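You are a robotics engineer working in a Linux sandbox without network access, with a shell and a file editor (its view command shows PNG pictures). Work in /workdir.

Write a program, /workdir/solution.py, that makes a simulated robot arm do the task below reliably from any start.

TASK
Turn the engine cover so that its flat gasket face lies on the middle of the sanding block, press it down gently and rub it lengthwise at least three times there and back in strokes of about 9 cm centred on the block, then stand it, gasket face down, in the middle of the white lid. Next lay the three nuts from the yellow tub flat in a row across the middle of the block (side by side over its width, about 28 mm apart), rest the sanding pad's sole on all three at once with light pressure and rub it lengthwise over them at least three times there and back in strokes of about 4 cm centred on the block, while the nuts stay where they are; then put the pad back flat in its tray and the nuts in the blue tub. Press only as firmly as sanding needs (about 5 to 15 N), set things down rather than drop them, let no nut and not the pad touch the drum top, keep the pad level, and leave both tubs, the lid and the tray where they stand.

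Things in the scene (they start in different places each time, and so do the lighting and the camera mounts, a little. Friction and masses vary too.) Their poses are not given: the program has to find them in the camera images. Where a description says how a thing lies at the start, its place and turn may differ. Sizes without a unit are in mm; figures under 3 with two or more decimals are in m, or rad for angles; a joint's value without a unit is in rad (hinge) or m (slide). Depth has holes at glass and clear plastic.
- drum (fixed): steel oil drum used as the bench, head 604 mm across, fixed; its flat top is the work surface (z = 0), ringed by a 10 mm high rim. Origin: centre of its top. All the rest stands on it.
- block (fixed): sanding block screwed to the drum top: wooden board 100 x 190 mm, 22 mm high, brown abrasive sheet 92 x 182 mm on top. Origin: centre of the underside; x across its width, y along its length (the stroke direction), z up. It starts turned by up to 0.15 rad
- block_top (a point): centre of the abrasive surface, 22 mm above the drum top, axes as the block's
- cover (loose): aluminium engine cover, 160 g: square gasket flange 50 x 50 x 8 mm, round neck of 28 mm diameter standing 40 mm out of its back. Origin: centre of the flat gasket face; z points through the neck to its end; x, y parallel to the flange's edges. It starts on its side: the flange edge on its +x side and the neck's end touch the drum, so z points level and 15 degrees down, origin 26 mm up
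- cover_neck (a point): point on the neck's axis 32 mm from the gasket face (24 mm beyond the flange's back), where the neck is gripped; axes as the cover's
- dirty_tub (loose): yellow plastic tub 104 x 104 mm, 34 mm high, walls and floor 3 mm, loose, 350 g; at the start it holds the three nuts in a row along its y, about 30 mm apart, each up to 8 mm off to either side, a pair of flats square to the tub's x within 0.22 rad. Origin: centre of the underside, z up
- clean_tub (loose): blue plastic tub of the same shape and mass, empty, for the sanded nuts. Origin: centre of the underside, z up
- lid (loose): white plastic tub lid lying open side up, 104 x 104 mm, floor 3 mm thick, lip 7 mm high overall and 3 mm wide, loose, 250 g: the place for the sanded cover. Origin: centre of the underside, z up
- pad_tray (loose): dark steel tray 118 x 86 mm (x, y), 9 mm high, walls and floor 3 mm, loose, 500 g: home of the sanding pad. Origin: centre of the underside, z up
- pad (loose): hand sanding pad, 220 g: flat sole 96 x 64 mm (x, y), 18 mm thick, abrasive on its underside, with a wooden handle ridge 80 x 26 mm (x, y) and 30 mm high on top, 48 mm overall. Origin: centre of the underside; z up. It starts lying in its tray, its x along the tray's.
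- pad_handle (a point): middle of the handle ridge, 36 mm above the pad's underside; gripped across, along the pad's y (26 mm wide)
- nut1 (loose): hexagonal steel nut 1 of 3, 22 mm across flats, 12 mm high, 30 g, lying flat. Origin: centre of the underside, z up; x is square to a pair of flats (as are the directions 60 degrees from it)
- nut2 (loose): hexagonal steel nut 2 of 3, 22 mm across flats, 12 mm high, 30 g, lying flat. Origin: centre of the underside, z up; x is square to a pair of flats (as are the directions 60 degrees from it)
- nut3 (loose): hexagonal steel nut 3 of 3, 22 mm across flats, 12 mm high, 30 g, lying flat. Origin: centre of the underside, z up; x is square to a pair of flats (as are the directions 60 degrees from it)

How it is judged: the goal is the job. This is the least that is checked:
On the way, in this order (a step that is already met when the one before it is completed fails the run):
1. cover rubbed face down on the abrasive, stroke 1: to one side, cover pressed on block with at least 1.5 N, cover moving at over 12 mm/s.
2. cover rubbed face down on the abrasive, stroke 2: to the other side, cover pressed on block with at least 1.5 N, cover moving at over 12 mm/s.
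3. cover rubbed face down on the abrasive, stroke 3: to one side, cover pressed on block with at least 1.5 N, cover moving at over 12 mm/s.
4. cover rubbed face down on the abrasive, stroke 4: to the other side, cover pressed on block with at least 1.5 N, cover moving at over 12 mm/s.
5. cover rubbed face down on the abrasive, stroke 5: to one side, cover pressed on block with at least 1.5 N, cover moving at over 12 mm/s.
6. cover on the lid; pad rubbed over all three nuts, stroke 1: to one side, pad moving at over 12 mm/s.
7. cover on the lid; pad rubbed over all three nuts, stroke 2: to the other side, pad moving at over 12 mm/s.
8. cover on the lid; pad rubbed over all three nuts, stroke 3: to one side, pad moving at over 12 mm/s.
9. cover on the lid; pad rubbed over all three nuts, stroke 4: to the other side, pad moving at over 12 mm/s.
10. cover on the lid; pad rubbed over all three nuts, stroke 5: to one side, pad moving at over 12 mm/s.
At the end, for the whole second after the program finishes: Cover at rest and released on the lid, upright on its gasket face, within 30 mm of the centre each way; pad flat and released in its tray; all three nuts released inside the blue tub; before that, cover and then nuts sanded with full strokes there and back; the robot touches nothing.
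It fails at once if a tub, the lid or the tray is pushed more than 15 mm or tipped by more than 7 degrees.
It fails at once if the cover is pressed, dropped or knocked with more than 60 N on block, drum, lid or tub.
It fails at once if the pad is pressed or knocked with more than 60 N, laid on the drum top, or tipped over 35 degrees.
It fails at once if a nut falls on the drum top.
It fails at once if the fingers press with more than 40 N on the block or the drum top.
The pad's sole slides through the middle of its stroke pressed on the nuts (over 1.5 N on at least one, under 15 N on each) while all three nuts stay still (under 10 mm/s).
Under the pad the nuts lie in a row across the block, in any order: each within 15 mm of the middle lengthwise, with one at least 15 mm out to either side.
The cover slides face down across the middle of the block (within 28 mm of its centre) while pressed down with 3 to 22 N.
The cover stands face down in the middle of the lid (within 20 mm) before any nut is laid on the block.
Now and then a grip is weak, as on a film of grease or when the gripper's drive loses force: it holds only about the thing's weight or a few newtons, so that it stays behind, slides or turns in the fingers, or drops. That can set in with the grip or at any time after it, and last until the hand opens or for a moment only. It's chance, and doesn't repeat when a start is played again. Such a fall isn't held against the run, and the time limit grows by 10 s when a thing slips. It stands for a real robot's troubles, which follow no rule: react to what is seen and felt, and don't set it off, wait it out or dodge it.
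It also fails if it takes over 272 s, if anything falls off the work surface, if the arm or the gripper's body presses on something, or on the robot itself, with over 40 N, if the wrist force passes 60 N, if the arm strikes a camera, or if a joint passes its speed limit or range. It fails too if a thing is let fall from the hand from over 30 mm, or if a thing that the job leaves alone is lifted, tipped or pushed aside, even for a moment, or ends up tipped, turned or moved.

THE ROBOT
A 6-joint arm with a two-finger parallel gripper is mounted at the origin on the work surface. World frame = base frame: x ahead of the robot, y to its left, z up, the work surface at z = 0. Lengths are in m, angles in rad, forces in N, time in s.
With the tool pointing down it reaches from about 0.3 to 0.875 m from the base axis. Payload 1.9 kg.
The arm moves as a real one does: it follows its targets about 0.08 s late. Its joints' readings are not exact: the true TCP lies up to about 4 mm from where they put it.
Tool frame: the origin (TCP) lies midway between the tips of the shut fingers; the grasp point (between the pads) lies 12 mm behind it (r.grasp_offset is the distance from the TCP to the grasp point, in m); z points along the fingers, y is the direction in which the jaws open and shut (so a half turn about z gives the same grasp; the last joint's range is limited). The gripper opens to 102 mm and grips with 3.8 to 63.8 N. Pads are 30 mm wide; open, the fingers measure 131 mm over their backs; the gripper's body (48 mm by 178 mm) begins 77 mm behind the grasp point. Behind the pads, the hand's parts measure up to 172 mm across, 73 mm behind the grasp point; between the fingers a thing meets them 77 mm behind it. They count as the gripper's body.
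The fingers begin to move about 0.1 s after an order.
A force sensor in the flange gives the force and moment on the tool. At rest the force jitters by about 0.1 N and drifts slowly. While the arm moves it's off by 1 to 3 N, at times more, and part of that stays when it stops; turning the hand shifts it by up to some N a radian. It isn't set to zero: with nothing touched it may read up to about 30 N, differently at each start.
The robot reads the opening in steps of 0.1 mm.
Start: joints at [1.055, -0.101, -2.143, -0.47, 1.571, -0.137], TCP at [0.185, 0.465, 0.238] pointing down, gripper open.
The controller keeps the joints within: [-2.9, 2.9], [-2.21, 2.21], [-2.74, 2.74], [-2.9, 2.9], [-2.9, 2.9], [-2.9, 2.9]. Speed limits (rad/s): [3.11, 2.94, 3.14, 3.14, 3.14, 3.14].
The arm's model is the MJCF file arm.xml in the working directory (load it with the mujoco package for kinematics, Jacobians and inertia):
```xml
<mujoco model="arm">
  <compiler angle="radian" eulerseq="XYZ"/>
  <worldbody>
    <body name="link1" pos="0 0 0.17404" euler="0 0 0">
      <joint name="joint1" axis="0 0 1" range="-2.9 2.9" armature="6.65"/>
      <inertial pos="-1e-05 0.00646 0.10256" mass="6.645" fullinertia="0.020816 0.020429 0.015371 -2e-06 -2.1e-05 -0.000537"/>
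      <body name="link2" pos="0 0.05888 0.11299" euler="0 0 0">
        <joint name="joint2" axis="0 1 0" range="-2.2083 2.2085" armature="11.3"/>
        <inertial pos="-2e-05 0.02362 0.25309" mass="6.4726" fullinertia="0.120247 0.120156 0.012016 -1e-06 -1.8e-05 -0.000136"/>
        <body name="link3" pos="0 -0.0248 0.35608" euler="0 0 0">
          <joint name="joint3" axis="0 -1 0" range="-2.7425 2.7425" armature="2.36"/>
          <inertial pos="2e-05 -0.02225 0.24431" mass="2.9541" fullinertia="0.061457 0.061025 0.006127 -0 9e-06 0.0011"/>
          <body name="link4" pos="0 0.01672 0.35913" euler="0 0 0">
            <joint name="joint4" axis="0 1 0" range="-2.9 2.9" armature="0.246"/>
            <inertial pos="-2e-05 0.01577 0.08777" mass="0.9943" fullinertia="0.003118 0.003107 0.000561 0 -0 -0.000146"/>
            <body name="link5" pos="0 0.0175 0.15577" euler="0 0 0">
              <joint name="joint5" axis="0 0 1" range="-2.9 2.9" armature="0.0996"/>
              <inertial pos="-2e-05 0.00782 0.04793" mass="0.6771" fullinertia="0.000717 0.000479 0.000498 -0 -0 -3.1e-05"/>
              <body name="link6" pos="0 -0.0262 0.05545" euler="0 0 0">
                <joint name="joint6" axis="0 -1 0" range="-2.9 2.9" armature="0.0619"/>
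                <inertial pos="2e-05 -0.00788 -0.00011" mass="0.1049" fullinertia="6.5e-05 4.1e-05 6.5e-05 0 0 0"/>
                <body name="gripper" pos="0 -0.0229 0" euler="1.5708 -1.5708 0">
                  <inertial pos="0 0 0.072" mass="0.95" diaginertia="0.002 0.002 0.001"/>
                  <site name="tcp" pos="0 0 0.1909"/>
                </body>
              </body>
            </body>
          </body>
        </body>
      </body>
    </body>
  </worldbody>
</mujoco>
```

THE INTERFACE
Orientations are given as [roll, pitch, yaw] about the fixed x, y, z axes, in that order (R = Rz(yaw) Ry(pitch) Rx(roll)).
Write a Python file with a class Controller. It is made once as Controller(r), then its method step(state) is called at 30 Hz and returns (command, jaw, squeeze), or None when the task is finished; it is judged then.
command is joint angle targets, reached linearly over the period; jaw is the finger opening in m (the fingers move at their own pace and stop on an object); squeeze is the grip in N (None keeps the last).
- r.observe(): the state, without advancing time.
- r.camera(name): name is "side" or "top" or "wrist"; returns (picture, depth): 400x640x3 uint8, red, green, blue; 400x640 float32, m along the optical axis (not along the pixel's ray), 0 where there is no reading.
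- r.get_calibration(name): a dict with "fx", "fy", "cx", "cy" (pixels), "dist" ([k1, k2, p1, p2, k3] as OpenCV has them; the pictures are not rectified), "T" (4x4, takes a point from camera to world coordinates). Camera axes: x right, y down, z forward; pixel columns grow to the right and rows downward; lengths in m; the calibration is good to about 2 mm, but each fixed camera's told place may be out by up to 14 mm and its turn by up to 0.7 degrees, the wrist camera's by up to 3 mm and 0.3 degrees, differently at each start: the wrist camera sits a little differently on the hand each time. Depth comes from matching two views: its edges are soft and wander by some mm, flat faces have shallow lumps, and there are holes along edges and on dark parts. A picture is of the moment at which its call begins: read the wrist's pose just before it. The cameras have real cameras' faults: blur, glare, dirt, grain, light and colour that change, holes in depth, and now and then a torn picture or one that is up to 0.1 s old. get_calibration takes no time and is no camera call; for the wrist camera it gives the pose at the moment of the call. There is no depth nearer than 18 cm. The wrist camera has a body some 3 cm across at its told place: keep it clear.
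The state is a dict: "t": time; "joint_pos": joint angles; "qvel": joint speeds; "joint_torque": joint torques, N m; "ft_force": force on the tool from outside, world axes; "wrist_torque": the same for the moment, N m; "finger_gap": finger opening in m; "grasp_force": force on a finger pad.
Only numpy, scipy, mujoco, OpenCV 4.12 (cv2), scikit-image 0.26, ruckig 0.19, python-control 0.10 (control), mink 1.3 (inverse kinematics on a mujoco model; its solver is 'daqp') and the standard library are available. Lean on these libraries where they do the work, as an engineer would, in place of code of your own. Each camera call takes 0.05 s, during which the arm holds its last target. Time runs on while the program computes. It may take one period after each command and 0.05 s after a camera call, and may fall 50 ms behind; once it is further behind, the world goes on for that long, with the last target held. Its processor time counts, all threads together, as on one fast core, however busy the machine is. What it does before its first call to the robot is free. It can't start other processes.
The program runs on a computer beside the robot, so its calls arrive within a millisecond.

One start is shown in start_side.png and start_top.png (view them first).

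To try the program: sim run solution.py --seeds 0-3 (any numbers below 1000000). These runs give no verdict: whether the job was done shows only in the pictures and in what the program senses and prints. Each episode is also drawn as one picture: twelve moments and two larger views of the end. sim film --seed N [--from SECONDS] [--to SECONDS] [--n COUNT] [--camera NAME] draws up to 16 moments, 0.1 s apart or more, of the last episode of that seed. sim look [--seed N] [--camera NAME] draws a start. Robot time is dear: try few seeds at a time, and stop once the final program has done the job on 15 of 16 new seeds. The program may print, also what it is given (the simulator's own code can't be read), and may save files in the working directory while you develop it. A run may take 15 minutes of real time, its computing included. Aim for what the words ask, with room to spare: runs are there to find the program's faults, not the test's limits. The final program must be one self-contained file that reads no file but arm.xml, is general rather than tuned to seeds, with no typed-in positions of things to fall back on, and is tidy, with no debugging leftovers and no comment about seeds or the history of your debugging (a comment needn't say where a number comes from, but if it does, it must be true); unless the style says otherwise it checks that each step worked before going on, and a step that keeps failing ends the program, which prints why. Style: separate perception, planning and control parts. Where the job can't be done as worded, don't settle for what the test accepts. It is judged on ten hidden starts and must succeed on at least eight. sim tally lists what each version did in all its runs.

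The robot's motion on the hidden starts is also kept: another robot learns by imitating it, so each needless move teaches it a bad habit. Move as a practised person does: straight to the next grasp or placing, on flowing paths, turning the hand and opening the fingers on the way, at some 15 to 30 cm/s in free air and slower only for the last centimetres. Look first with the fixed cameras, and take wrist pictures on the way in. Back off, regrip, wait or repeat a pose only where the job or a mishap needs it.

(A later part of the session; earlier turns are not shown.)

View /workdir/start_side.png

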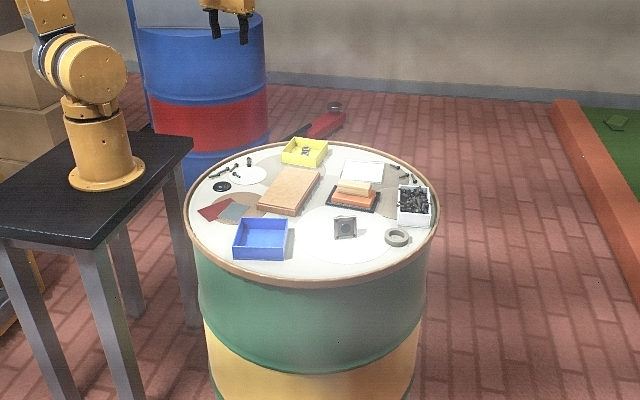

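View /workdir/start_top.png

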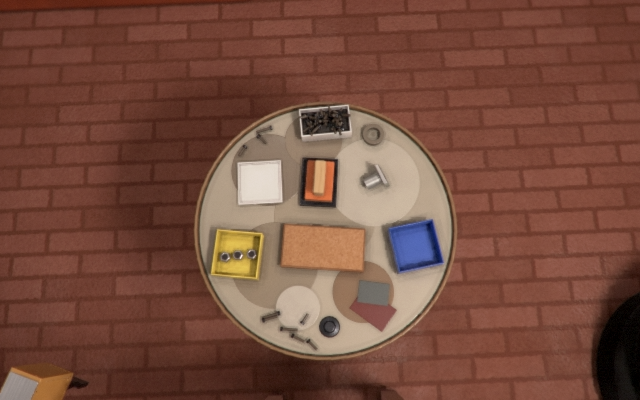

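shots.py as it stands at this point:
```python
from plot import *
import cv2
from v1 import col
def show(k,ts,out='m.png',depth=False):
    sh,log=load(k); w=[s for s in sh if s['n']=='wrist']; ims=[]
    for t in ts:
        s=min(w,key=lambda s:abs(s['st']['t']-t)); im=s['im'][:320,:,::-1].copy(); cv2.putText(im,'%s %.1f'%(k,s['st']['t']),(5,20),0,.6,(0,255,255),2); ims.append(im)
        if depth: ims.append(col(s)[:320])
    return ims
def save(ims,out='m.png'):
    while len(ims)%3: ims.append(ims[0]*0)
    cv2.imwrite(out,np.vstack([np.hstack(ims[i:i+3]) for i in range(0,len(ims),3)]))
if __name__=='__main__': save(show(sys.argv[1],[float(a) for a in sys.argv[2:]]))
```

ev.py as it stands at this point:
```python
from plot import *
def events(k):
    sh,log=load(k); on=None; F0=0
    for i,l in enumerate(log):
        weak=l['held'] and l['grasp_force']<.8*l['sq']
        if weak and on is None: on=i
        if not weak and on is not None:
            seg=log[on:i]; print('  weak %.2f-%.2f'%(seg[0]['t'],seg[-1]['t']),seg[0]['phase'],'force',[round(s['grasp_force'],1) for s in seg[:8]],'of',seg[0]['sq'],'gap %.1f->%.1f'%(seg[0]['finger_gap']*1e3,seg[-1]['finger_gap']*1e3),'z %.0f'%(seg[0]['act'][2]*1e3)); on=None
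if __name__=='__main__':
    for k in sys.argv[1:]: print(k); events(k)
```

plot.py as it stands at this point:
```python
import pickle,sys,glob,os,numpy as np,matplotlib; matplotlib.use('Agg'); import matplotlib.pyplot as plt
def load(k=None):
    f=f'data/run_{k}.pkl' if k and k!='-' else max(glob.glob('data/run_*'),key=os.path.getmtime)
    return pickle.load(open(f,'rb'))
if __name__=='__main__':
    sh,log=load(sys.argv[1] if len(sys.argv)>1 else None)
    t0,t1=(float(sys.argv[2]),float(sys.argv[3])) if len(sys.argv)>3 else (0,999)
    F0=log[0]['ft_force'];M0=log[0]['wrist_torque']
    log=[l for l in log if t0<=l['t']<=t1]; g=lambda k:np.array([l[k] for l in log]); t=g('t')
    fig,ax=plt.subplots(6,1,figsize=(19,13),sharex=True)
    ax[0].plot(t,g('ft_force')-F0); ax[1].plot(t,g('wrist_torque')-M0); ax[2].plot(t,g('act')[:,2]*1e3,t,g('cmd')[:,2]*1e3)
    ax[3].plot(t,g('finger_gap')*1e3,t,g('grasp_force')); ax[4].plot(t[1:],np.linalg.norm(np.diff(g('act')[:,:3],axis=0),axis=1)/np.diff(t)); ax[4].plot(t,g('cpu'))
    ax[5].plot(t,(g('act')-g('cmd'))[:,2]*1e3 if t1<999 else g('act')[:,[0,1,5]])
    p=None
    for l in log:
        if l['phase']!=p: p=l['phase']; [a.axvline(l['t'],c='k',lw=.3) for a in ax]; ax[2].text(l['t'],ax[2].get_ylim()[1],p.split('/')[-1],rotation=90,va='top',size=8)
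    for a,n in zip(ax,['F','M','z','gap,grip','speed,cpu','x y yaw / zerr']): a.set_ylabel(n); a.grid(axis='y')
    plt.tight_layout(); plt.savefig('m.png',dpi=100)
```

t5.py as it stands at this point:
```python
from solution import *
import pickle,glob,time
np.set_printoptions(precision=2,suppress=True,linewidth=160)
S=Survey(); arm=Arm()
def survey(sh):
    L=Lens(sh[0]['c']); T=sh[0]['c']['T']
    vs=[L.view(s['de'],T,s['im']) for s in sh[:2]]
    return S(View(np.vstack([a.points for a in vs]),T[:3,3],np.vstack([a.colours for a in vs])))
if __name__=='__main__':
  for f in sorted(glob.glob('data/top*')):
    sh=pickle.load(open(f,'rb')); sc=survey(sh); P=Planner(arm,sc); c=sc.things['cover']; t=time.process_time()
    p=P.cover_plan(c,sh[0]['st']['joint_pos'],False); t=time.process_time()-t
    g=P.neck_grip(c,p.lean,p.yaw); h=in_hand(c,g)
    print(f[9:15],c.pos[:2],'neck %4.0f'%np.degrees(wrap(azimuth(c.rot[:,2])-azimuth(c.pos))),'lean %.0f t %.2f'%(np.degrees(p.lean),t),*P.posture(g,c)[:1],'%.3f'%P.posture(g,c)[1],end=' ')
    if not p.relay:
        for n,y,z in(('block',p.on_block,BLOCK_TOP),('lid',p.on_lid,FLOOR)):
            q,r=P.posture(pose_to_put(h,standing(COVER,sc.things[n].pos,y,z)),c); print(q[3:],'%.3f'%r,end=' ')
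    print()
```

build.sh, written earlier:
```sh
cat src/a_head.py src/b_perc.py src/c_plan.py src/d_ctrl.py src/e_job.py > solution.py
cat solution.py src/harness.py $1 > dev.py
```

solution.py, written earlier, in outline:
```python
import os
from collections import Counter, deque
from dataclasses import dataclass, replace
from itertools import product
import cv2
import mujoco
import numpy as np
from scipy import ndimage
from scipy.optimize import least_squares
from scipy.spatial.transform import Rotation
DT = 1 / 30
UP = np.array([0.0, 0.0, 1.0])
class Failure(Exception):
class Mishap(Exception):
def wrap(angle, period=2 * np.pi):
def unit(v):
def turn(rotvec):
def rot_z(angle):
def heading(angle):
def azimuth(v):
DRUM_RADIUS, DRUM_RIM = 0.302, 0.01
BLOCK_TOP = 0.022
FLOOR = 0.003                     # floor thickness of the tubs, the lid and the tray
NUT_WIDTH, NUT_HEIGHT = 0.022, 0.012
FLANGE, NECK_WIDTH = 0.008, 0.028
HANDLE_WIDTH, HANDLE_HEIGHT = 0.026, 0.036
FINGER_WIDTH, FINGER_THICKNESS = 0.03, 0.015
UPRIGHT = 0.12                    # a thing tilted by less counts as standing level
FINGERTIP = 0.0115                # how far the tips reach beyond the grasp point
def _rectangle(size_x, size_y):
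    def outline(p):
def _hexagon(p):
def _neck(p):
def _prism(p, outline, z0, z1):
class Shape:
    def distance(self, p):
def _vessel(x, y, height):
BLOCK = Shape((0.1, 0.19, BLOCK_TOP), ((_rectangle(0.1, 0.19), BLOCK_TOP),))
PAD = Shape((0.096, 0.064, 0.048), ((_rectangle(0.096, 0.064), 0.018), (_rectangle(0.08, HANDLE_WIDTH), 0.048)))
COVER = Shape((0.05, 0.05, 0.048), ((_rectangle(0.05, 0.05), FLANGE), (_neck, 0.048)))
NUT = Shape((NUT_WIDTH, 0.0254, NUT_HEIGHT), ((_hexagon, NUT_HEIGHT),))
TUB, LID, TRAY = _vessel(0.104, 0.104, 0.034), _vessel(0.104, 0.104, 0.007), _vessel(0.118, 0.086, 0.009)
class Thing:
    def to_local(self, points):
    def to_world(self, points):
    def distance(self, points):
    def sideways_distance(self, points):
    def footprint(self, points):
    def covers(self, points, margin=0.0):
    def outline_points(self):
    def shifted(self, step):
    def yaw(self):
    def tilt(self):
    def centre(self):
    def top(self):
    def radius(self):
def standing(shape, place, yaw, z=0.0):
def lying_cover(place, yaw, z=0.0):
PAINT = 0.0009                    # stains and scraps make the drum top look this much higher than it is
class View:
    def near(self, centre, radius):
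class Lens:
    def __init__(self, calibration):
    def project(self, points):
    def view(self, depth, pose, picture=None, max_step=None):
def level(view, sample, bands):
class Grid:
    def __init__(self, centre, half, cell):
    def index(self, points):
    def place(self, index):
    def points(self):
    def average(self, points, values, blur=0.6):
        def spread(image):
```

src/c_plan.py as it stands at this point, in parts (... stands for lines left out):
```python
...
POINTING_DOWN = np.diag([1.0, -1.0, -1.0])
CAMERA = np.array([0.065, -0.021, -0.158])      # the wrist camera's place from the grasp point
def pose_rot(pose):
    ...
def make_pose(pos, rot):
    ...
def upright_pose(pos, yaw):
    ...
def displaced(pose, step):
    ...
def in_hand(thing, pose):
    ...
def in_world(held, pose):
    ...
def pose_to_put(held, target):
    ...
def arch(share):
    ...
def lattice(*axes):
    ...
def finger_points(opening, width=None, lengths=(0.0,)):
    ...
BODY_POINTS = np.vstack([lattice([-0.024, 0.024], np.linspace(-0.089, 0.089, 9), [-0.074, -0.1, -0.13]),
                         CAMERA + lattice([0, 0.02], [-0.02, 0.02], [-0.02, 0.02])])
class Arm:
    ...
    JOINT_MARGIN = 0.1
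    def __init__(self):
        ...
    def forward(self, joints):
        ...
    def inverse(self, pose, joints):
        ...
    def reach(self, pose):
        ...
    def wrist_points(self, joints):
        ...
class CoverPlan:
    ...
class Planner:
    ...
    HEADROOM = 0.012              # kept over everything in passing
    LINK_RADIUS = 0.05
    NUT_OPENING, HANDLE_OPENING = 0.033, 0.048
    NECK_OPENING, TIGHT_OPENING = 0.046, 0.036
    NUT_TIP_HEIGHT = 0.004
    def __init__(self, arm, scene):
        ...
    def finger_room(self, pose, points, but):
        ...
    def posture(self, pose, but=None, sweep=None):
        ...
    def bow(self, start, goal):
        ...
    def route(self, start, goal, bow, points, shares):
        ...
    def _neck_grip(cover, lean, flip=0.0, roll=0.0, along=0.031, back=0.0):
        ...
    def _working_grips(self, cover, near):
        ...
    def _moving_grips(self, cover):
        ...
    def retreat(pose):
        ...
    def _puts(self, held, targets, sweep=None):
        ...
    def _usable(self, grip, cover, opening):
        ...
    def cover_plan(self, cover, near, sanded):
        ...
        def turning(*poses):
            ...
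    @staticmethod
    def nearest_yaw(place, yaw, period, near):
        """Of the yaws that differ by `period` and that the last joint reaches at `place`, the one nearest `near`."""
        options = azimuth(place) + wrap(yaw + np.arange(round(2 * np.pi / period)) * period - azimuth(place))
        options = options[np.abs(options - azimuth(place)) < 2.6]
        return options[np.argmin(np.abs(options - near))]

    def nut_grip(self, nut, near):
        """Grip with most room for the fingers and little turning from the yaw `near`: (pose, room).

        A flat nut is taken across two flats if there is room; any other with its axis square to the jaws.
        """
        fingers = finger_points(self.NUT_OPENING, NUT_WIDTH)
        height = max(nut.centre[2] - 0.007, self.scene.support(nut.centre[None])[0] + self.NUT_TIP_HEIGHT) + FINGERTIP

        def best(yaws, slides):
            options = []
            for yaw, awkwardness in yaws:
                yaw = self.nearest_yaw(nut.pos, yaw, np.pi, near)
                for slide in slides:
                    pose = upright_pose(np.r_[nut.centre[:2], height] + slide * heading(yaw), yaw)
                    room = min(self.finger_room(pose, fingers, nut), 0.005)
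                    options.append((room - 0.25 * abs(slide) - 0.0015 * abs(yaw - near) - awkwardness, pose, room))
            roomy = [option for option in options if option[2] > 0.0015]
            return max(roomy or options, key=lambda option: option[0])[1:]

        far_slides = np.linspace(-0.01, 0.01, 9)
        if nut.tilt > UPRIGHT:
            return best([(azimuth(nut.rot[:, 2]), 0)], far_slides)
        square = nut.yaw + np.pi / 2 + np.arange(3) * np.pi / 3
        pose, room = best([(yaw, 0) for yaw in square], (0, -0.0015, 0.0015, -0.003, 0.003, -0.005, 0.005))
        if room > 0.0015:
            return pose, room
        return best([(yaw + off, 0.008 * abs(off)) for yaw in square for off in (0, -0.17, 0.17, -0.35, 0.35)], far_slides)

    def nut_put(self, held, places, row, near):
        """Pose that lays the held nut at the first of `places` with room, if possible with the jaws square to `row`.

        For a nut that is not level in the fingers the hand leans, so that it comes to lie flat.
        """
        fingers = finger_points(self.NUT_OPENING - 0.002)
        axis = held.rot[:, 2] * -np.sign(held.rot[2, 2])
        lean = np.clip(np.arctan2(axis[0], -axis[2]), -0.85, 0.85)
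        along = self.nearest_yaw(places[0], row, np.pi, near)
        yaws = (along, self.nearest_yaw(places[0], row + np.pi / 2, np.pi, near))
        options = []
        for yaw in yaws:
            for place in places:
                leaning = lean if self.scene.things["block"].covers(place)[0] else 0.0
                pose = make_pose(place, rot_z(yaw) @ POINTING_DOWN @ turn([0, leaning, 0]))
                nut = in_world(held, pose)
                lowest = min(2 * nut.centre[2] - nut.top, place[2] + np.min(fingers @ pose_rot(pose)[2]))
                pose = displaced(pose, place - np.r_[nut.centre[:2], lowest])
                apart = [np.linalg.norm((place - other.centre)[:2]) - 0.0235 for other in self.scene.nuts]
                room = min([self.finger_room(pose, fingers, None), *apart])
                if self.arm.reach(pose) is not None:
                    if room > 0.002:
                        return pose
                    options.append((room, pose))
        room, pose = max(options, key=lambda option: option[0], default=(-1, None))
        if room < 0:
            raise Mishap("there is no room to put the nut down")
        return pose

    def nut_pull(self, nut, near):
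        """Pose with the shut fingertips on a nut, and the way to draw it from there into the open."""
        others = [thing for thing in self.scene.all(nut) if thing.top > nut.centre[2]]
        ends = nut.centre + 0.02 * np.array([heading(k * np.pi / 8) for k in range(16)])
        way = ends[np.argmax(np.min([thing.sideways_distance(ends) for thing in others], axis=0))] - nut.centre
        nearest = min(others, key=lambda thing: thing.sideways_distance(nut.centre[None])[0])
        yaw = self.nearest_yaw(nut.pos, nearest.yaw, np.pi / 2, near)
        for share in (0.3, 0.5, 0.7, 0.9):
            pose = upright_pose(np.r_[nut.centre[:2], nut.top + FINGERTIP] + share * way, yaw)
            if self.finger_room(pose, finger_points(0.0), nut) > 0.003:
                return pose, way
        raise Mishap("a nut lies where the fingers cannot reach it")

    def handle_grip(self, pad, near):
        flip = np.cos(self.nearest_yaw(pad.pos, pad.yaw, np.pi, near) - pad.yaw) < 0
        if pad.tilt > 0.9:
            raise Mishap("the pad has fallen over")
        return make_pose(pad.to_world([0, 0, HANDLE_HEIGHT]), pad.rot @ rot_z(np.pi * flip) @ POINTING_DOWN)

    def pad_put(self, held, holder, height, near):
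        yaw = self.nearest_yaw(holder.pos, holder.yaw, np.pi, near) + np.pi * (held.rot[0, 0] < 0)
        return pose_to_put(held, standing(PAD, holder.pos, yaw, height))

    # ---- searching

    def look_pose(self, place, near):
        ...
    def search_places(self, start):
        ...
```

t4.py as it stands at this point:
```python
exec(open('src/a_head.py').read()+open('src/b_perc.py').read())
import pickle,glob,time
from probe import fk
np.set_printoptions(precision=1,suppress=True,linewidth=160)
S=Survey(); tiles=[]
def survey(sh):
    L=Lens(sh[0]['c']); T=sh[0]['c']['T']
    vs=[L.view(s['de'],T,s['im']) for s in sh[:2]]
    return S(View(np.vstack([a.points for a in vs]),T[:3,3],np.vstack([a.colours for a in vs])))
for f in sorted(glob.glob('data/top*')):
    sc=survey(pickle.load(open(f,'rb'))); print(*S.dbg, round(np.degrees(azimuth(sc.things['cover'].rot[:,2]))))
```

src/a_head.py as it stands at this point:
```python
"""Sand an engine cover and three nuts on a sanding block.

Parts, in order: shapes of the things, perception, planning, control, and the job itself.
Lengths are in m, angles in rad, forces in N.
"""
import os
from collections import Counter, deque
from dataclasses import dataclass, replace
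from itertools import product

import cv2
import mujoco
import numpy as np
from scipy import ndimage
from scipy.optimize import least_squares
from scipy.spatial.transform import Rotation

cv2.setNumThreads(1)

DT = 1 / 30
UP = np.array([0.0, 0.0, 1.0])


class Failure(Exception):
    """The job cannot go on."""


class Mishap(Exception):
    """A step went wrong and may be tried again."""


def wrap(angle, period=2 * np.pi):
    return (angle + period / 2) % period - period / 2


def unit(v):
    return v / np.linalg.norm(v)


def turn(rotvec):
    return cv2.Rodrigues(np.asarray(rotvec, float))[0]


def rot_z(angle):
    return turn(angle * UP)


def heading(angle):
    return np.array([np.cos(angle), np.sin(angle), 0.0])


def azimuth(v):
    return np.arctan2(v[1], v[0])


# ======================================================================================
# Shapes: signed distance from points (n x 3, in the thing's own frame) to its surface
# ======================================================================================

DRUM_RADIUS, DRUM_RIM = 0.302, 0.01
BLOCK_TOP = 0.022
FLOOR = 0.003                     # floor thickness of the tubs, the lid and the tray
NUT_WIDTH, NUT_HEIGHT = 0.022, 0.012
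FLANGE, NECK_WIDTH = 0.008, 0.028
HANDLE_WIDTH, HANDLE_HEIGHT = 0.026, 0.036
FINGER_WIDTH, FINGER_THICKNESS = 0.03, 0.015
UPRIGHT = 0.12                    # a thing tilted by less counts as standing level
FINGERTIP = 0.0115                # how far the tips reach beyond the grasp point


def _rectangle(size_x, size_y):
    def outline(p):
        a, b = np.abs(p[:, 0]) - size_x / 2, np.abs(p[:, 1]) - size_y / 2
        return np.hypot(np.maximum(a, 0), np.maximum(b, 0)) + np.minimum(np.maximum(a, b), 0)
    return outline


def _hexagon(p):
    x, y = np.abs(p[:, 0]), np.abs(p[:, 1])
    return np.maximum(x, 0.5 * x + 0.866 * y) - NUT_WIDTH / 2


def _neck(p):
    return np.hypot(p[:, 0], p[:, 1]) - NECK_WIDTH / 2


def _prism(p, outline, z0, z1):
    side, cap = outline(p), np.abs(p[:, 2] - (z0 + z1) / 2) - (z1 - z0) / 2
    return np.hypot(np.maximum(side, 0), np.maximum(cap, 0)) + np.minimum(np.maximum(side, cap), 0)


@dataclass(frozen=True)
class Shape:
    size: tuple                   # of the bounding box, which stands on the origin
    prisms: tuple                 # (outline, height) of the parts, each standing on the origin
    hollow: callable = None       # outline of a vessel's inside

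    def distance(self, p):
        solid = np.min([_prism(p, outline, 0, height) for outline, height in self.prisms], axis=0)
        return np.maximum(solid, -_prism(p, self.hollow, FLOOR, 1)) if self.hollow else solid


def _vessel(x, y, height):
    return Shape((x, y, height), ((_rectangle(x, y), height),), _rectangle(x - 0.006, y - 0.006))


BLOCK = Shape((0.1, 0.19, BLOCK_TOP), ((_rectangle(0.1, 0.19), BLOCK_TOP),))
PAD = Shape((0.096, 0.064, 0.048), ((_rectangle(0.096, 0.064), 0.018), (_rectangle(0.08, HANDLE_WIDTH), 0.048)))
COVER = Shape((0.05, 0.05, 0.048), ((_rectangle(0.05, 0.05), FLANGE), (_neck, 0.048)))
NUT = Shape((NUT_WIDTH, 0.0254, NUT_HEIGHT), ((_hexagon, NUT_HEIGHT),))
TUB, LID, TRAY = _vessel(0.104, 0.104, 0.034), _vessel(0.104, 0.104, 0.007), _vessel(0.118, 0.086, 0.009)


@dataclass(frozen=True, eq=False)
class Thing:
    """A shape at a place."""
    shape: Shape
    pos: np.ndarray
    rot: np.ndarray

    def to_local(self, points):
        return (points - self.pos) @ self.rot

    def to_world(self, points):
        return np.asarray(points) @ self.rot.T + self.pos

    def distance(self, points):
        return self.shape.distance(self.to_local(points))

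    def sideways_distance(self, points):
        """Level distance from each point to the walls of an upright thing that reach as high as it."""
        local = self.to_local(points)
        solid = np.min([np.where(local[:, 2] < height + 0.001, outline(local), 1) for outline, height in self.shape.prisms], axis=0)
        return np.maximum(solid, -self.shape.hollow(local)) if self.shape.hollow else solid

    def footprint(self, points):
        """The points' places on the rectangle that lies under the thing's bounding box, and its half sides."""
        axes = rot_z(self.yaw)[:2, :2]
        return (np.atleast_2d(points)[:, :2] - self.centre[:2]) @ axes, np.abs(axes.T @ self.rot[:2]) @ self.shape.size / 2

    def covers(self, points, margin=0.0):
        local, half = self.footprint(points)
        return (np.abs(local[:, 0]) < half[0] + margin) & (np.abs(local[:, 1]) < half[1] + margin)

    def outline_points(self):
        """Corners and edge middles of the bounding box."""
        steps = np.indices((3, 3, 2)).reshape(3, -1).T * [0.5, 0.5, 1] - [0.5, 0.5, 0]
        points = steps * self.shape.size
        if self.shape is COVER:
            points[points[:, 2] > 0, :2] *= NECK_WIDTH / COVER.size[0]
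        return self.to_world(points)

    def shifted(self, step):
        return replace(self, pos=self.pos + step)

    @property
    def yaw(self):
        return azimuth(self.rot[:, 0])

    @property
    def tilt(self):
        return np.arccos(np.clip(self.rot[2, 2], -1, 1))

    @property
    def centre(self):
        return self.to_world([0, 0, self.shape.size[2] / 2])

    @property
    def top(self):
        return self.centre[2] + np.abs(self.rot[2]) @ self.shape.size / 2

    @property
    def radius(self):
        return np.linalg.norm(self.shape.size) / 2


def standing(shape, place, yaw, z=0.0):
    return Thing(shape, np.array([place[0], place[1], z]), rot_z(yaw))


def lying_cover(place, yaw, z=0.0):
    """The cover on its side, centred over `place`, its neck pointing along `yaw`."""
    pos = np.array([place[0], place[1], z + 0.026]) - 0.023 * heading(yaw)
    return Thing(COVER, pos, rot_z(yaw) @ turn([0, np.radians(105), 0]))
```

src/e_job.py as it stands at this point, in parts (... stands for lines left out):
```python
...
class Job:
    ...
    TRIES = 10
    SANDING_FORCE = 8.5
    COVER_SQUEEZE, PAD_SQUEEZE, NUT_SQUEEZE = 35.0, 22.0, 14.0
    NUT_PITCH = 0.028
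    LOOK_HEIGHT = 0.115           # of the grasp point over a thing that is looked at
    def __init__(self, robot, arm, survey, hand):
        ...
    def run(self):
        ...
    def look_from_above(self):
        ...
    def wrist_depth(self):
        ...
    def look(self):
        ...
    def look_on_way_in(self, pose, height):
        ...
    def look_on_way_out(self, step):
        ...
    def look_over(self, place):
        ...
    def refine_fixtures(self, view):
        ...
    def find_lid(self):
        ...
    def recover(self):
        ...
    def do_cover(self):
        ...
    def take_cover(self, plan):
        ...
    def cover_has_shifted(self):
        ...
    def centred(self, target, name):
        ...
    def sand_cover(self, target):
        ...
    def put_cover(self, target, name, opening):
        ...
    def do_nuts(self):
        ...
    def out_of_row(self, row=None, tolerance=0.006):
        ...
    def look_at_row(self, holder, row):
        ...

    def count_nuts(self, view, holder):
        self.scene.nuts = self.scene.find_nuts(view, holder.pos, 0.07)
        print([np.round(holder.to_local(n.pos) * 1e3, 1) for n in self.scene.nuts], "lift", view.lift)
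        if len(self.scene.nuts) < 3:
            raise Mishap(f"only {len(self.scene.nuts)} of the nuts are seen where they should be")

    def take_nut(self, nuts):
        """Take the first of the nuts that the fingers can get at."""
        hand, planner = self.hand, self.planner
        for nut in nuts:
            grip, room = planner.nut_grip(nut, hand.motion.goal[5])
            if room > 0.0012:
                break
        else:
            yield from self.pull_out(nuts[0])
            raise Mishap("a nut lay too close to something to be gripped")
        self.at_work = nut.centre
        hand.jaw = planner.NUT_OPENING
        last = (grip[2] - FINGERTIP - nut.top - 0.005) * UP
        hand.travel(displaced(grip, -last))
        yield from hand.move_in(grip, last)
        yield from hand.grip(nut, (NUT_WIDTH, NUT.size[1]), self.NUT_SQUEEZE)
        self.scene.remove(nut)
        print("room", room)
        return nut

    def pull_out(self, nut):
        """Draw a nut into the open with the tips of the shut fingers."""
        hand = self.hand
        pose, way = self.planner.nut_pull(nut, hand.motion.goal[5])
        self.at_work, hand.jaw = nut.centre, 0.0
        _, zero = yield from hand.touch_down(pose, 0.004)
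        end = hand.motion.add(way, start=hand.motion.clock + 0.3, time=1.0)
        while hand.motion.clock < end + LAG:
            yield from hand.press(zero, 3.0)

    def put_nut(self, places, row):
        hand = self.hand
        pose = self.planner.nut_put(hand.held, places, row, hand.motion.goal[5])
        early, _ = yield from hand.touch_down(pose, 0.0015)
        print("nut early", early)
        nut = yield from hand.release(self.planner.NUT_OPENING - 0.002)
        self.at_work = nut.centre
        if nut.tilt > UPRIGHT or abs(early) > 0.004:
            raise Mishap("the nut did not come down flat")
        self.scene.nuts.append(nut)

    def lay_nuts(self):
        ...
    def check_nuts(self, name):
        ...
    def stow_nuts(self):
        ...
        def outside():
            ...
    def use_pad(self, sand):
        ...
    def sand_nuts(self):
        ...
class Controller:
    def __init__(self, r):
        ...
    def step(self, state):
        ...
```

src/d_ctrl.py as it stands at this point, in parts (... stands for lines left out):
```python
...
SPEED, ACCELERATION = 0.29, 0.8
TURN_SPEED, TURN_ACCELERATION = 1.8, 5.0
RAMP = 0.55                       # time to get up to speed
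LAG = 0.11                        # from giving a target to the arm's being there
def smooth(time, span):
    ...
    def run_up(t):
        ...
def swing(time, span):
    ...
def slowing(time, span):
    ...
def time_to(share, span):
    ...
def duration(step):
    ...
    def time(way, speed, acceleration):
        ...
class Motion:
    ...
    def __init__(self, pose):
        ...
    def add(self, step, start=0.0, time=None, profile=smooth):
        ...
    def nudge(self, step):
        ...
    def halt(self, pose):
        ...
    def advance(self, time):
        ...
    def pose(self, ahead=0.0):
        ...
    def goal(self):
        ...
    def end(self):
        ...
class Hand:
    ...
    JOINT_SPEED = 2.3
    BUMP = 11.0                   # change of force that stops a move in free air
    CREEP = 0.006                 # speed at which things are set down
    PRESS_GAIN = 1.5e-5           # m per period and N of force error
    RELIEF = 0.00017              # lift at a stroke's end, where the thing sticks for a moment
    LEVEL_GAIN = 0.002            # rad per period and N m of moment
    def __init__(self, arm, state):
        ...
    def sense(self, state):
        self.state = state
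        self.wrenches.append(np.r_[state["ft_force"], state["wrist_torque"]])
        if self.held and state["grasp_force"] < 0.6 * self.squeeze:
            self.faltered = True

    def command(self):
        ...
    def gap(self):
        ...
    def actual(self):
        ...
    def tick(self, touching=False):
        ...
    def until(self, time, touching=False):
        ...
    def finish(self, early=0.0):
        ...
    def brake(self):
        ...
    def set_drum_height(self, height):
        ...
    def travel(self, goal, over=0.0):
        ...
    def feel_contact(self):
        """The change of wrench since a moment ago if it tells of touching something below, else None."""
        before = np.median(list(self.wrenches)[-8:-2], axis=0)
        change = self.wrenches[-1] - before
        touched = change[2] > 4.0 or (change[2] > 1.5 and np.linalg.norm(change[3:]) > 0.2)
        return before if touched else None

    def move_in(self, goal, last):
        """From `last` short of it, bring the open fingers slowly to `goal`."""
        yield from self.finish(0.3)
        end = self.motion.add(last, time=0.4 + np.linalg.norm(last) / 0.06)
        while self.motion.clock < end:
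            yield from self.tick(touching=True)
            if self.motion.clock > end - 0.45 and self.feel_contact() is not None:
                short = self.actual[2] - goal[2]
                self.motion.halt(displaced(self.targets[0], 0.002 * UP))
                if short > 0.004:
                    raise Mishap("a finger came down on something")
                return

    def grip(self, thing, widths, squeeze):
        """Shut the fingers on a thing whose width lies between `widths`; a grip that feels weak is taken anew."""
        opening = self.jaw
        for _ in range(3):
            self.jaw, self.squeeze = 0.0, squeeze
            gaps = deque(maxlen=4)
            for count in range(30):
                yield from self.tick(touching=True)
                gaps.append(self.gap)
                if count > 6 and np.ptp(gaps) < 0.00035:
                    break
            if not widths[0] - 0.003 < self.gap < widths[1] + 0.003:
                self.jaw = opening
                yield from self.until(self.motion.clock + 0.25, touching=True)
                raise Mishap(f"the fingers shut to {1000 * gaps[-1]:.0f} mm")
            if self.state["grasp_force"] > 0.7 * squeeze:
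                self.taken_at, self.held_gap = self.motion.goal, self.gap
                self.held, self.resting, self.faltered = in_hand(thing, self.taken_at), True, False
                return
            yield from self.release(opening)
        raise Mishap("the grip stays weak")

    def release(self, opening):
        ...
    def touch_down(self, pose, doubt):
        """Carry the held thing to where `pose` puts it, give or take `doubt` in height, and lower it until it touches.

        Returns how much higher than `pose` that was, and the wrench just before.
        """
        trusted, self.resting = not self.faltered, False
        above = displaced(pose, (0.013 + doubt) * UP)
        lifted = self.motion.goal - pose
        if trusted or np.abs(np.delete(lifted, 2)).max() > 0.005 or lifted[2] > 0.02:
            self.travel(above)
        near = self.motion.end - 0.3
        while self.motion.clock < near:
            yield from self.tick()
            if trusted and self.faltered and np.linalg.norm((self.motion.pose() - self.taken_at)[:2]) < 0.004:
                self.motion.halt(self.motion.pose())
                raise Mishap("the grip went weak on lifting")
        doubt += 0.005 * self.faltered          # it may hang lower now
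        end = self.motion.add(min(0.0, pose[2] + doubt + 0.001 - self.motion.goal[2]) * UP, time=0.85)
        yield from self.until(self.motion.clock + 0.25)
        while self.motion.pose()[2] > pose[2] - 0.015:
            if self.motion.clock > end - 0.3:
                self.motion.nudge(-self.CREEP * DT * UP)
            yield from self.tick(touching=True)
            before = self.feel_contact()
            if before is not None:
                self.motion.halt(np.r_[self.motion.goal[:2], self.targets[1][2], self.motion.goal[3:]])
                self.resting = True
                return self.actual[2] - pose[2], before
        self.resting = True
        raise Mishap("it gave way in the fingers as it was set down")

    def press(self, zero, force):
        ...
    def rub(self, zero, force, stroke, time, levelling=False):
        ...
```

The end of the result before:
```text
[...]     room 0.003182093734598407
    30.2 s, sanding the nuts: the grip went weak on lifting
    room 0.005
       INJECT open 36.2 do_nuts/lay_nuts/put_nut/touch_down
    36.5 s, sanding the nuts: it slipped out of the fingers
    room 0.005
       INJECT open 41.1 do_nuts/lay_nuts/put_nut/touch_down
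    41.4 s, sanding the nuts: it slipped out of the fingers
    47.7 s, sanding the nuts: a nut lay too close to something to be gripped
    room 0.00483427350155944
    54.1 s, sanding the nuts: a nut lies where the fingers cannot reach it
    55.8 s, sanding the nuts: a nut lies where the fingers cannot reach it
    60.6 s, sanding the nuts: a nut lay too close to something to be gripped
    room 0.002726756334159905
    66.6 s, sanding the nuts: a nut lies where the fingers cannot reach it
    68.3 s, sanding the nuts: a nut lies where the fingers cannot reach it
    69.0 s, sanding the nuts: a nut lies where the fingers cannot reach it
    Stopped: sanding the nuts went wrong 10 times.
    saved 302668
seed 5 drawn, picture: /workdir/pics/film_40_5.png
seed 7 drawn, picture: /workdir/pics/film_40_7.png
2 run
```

```bash
cd /workdir; python -c "
from shots import *
ims=show('321990',[29.7,36.1],depth=True)[:3]+show('302668',[38,43,49.3,55.8,62,68.3])
save(ims)"; python ev.py 302668
```

View /workdir/m.png

```text
302668
  weak 5.47-6.07 do_cover/sand_cover/touch_down force [26.2, 25.7, 25.5, 25.5, 25.5, 25.5, 25.5, 25.5] of 35.0 gap 27.5->0.4 z 23
  weak 10.22-10.82 do_cover/sand_cover/touch_down force [0.0, 0.0, 0.0, 0.0, 0.0, 0.0, 0.0, 0.0] of 35.0 gap 29.3->0.4 z 86
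  weak 30.17-32.00 recover force [4.5, 1.5, 0.7, 0.6, 0.6, 0.6, 0.6, 0.6] of 14.0 gap 21.9->22.0 z 19
  weak 36.32-36.82 do_nuts/lay_nuts/put_nut/touch_down force [0.0, 0.0, 0.0, 0.0, 0.0, 0.0, 0.0, 0.0] of 14.0 gap 23.6->0.5 z 68
  weak 41.20-41.70 do_nuts/lay_nuts/put_nut/touch_down force [0.0, 0.0, 0.0, 0.0, 0.0, 0.0, 0.0, 0.0] of 14.0 gap 23.6->0.5 z 66
```

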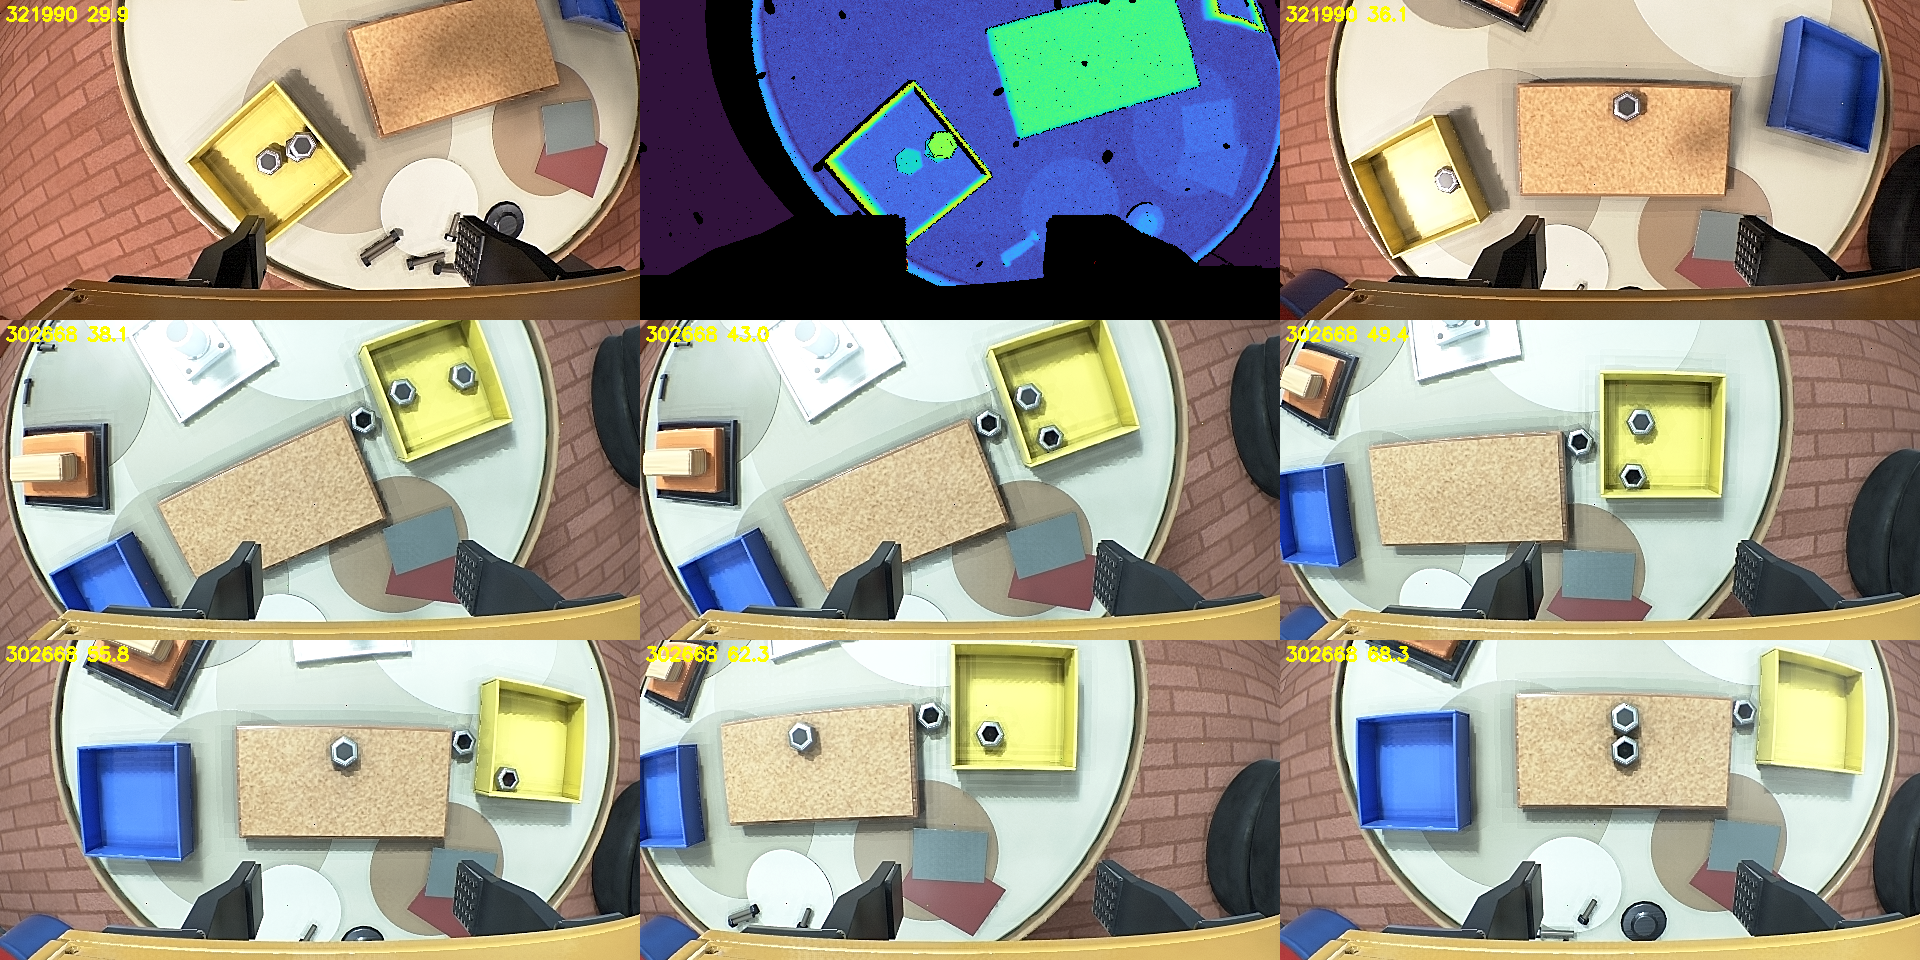

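```bash
cd /workdir; python - <<'E'
def rep(s,a,b):
    assert a in s,a
    return s.replace(a,b)
s=open('src/c_plan.py').read()
a=s.index('    def nut_grip'); b=s.index('    def nut_put')
s=s[:a]+'''    def nut_grip(self, nut, near):
        """Grip with room for the fingers and little turning from the yaw `near`: (pose, room).

        A flat nut is taken across two flats if there is room; any other with its axis square to the jaws.
        """
        if any(other.bottom > nut.centre[2] and np.linalg.norm((other.centre - nut.centre)[:2]) < 0.02 for other in self.scene.nuts):
            return None, -1.0
        fingers = finger_points(self.NUT_OPENING, NUT_WIDTH)
        floor = max(nut.bottom, self.scene.support(nut.centre[None])[0])
        height = max(nut.centre[2] - 0.007, floor + self.NUT_TIP_HEIGHT) + FINGERTIP
        if nut.tilt > UPRIGHT:
            square = [azimuth(nut.rot[:, 2])]
        else:
            square = nut.yaw + np.pi / 2 + np.arange(3) * np.pi / 3
        few, many = (0, -0.0015, 0.0015, -0.003, 0.003, -0.005, 0.005), np.linspace(-0.01, 0.01, 21)
        for skews, slides, enough in (((0,), few, 0.003), ((0, -0.1, 0.1), few, 0.002), (np.arange(-8, 8) * np.pi / 48, many, -1)):
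            options = []
            for yaw, skew in product(square, skews):
                yaw = self.nearest_yaw(nut.pos, yaw + skew, np.pi, near)
                for slide in slides:
                    pose = upright_pose(np.r_[nut.centre[:2], height] + slide * heading(yaw), yaw)
                    room = min(self.finger_room(pose, fingers, nut), 0.005)
                    awkwardness = 0.25 * abs(slide) + 0.0015 * abs(yaw - near) + 0.005 * abs(skew)
                    options.append((room + 10 * min(room, 0.002) - awkwardness, pose, room))
            _, pose, room = max(options, key=lambda option: option[0])
            if room > enough:
                return pose, room

'''+s[b:]
a=s.index('    def nut_pull'); b=s.index('    def handle_grip')
s=s[:a]+'''    def nut_pull(self, nut, near):
        """Pose with the shut fingertips on a nut and the way to draw it into the open; None if there is none."""
        others = [thing for thing in self.scene.all(nut) if thing.top > nut.centre[2]]

        def space(points):
            return np.min([thing.sideways_distance(np.atleast_2d(points)) for thing in others], axis=0)

        nearest = min(others, key=lambda thing: thing.sideways_distance(nut.centre[None])[0])
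        yaw = self.nearest_yaw(nut.pos, nearest.yaw, np.pi / 2, near)
        shut = finger_points(0.0)
        ways = sorted((0.022 * heading(k * np.pi / 8) for k in range(16)), key=lambda way: -space(nut.centre + way)[0])
        offsets = sorted(lattice(np.linspace(-0.015, 0.015, 11), np.linspace(-0.012, 0.012, 9), [0.0]), key=np.linalg.norm)
        for way in ways[:4]:
            if space(np.linspace(nut.centre, nut.centre + way, 6)).min() > min(space(nut.centre)[0], 0.0125) - 0.001:
                for offset in offsets:
                    pose = upright_pose(np.r_[nut.centre[:2], nut.top + FINGERTIP] + rot_z(yaw) @ offset, yaw)
                    if all(self.finger_room(displaced(pose, share * way), shut, nut) > 0.002 for share in (0, 0.5, 1)):
                        return pose, way
        return None

'''+s[b:]
s=rep(s,"min(2 * nut.centre[2] - nut.top, place[2]","min(nut.bottom, place[2]")
open('src/c_plan.py','w').write(s)
s=open('src/a_head.py').read()
s=rep(s,'''    @property
    def radius(self):''','''    @property
    def bottom(self):
        return 2 * self.centre[2] - self.top

    @property
    def radius(self):''')
open('src/a_head.py','w').write(s)

s=open('src/e_job.py').read()
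a=s.index('    def take_nut'); b=s.index('    def put_nut')
s=s[:a]+'''    def take_nut(self, nuts):
        """Take the first of the nuts that the fingers can get at."""
        hand, planner, near = self.hand, self.planner, self.hand.motion.goal[5]
        options = []
        for nut in nuts:
            options.append((nut, *planner.nut_grip(nut, near)))
            if options[-1][2] > 0.0012:
                break
        nut, grip, room = max(options, key=lambda option: option[2])
        if room <= 0.0012:
            for hemmed in nuts:
                pull = planner.nut_pull(hemmed, near)
                if pull:
                    yield from self.pull_out(hemmed, *pull)
                    raise Mishap("a nut lay too close to something to be gripped")
            if room < -0.001:
                raise Failure("a nut lies where the fingers cannot reach it")
        self.at_work, hand.jaw = nut.centre, planner.NUT_OPENING
        tight = room < 0.002
        edge = self.scene.skyline(grip[:3] + finger_points(hand.jaw) @ pose_rot(grip).T, 0.003).max() if tight else 0.0
        last = (grip[2] - FINGERTIP - max(nut.top, edge) - 0.005) * UP
        hand.travel(displaced(grip, -last))
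        yield from hand.move_in(grip, last, 0.02 if tight else 0.05)
        yield from hand.grip(nut, (NUT_WIDTH, NUT.size[1]), self.NUT_SQUEEZE)
        self.scene.remove(nut)
        print("room", room)

    def pull_out(self, nut, pose, way):
        """Draw a nut into the open with the tips of the shut fingers."""
        hand = self.hand
        self.at_work, hand.jaw = nut.centre, 0.0
        _, zero = yield from hand.touch_down(pose, 0.003)
        end = hand.motion.add(way, start=hand.motion.clock + 0.3, time=1.0)
        while hand.motion.clock < end + LAG:
            yield from hand.press(zero, 3.0)

'''+s[b:]
open('src/e_job.py','w').write(s)

s=open('src/d_ctrl.py').read()
a=s.index('    def move_in'); b=s.index('                short = self.actual')
s=s[:a]+'''    def move_in(self, goal, last, speed=0.05):
        """From `last` short of it, bring the open fingers slowly to `goal`."""
        yield from self.finish(0.3)
        alert = self.motion.clock + 0.3
        end = self.motion.add(last, time=0.35 + np.linalg.norm(last) / speed)
        while self.motion.clock < end:
            yield from self.tick()
            if self.motion.clock > alert and self.feel_contact() is not None:
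'''+s[b:]
s=rep(s,'< 0.6 * self.squeeze','< self.FIRM * self.squeeze'); s=rep(s,'> 0.7 * squeeze','> self.FIRM * squeeze')
s=rep(s,"    CREEP = ","    FIRM = 0.88                   # share of the ordered grip below which it counts as weak\n    CREEP = ")
s=rep(s,"        trusted, self.resting = not self.faltered, False\n","        self.faltered &= self.held is not None\n        trusted, self.resting = not self.faltered, False\n")
open('src/d_ctrl.py','w').write(s)
E
sh build.sh "h_fault.py f3.py"; cat > t11.py <<'E'
from solution import *
from plot import load
from t5 import survey,arm
import time
np.set_printoptions(precision=3,suppress=True,linewidth=160)
for k,ts in (('321990',[29.9]),('302668',[38.1,43,62.3])):
  sh,log=load(k); sc=survey(sh); W=WristCamera(sh[2]['c']); V=lambda s: sc.level(W.view(s['de'],s['c']['T']))
  sc.register(V(sh[3])); sc.things['cover']=standing(COVER,sc.things['lid'].pos,0,FLOOR); sc.nuts_found=True; P=Planner(arm,sc)
  for t in ts:
    v=V(min(sh,key=lambda s:abs(s['st']['t']-t))); sc.nuts=[]; sc.take_stock(v,sc.things['yellow tub'].pos)
    for n in sc.nuts:
        t0=time.process_time(); g,room=P.nut_grip(n,0); t1=time.process_time(); print(k,t,n.pos,round(n.tilt,2),g,round(room*1e3,1),round(t1-t0,2),P.nut_pull(n,0) if room<.0012 else '')
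E
python t11.py
```

```text
321990 29.9 [0.461 0.197 0.003] 0.0 [ 0.461  0.197  0.019  0.    -0.    -1.298] 5.0 0.0 
321990 29.9 [0.464 0.165 0.015] 0.03 [ 0.463  0.167  0.03   0.    -0.    -1.234] 4.9 0.2 
302668 38.1 [ 0.521 -0.139  0.003] 0.0 [ 0.52  -0.142  0.019  0.    -0.     1.406] 5.0 0.01 
302668 38.1 [ 0.51  -0.197  0.003] 0.0 [ 0.51  -0.197  0.019  0.    -0.     1.463] 5.0 0.0 
302668 38.1 [ 0.515 -0.098  0.   ] 0.0 [ 0.514 -0.107  0.015  0.    -0.     1.487] 1.3 0.23 
302668 43 [ 0.52  -0.138  0.003] 0.0 [ 0.525 -0.145  0.019  0.    -0.    -0.888] 0.7 0.26 (array([ 0.52 , -0.138,  0.027,  0.   , -0.   , -0.102]), array([ 0.008, -0.02 ,  0.   ]))
302668 43 [ 0.514 -0.098  0.   ] 0.0 [ 0.513 -0.107  0.015  0.    -0.     1.438] 0.9 0.26 None
302668 43 [ 0.48  -0.142  0.003] 0.0 [ 0.477 -0.141  0.019  0.    -0.    -0.09 ] 0.7 0.26 (array([ 0.486, -0.142,  0.027,  0.   , -0.   , -0.102]), array([ 0.008, -0.02 ,  0.   ]))
302668 62.3 [0.509 0.012 0.022] 0.0 [ 0.509  0.012  0.037  0.    -0.    -0.047] 5.0 0.0 
302668 62.3 [ 0.514 -0.098  0.   ] 0.0 [ 0.513 -0.106  0.015  0.    -0.     1.435] 0.9 0.24 None
302668 62.3 [ 0.493 -0.148  0.003] 0.0 [ 0.5   -0.155  0.019  0.    -0.    -0.814] 2.6 0.23
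```

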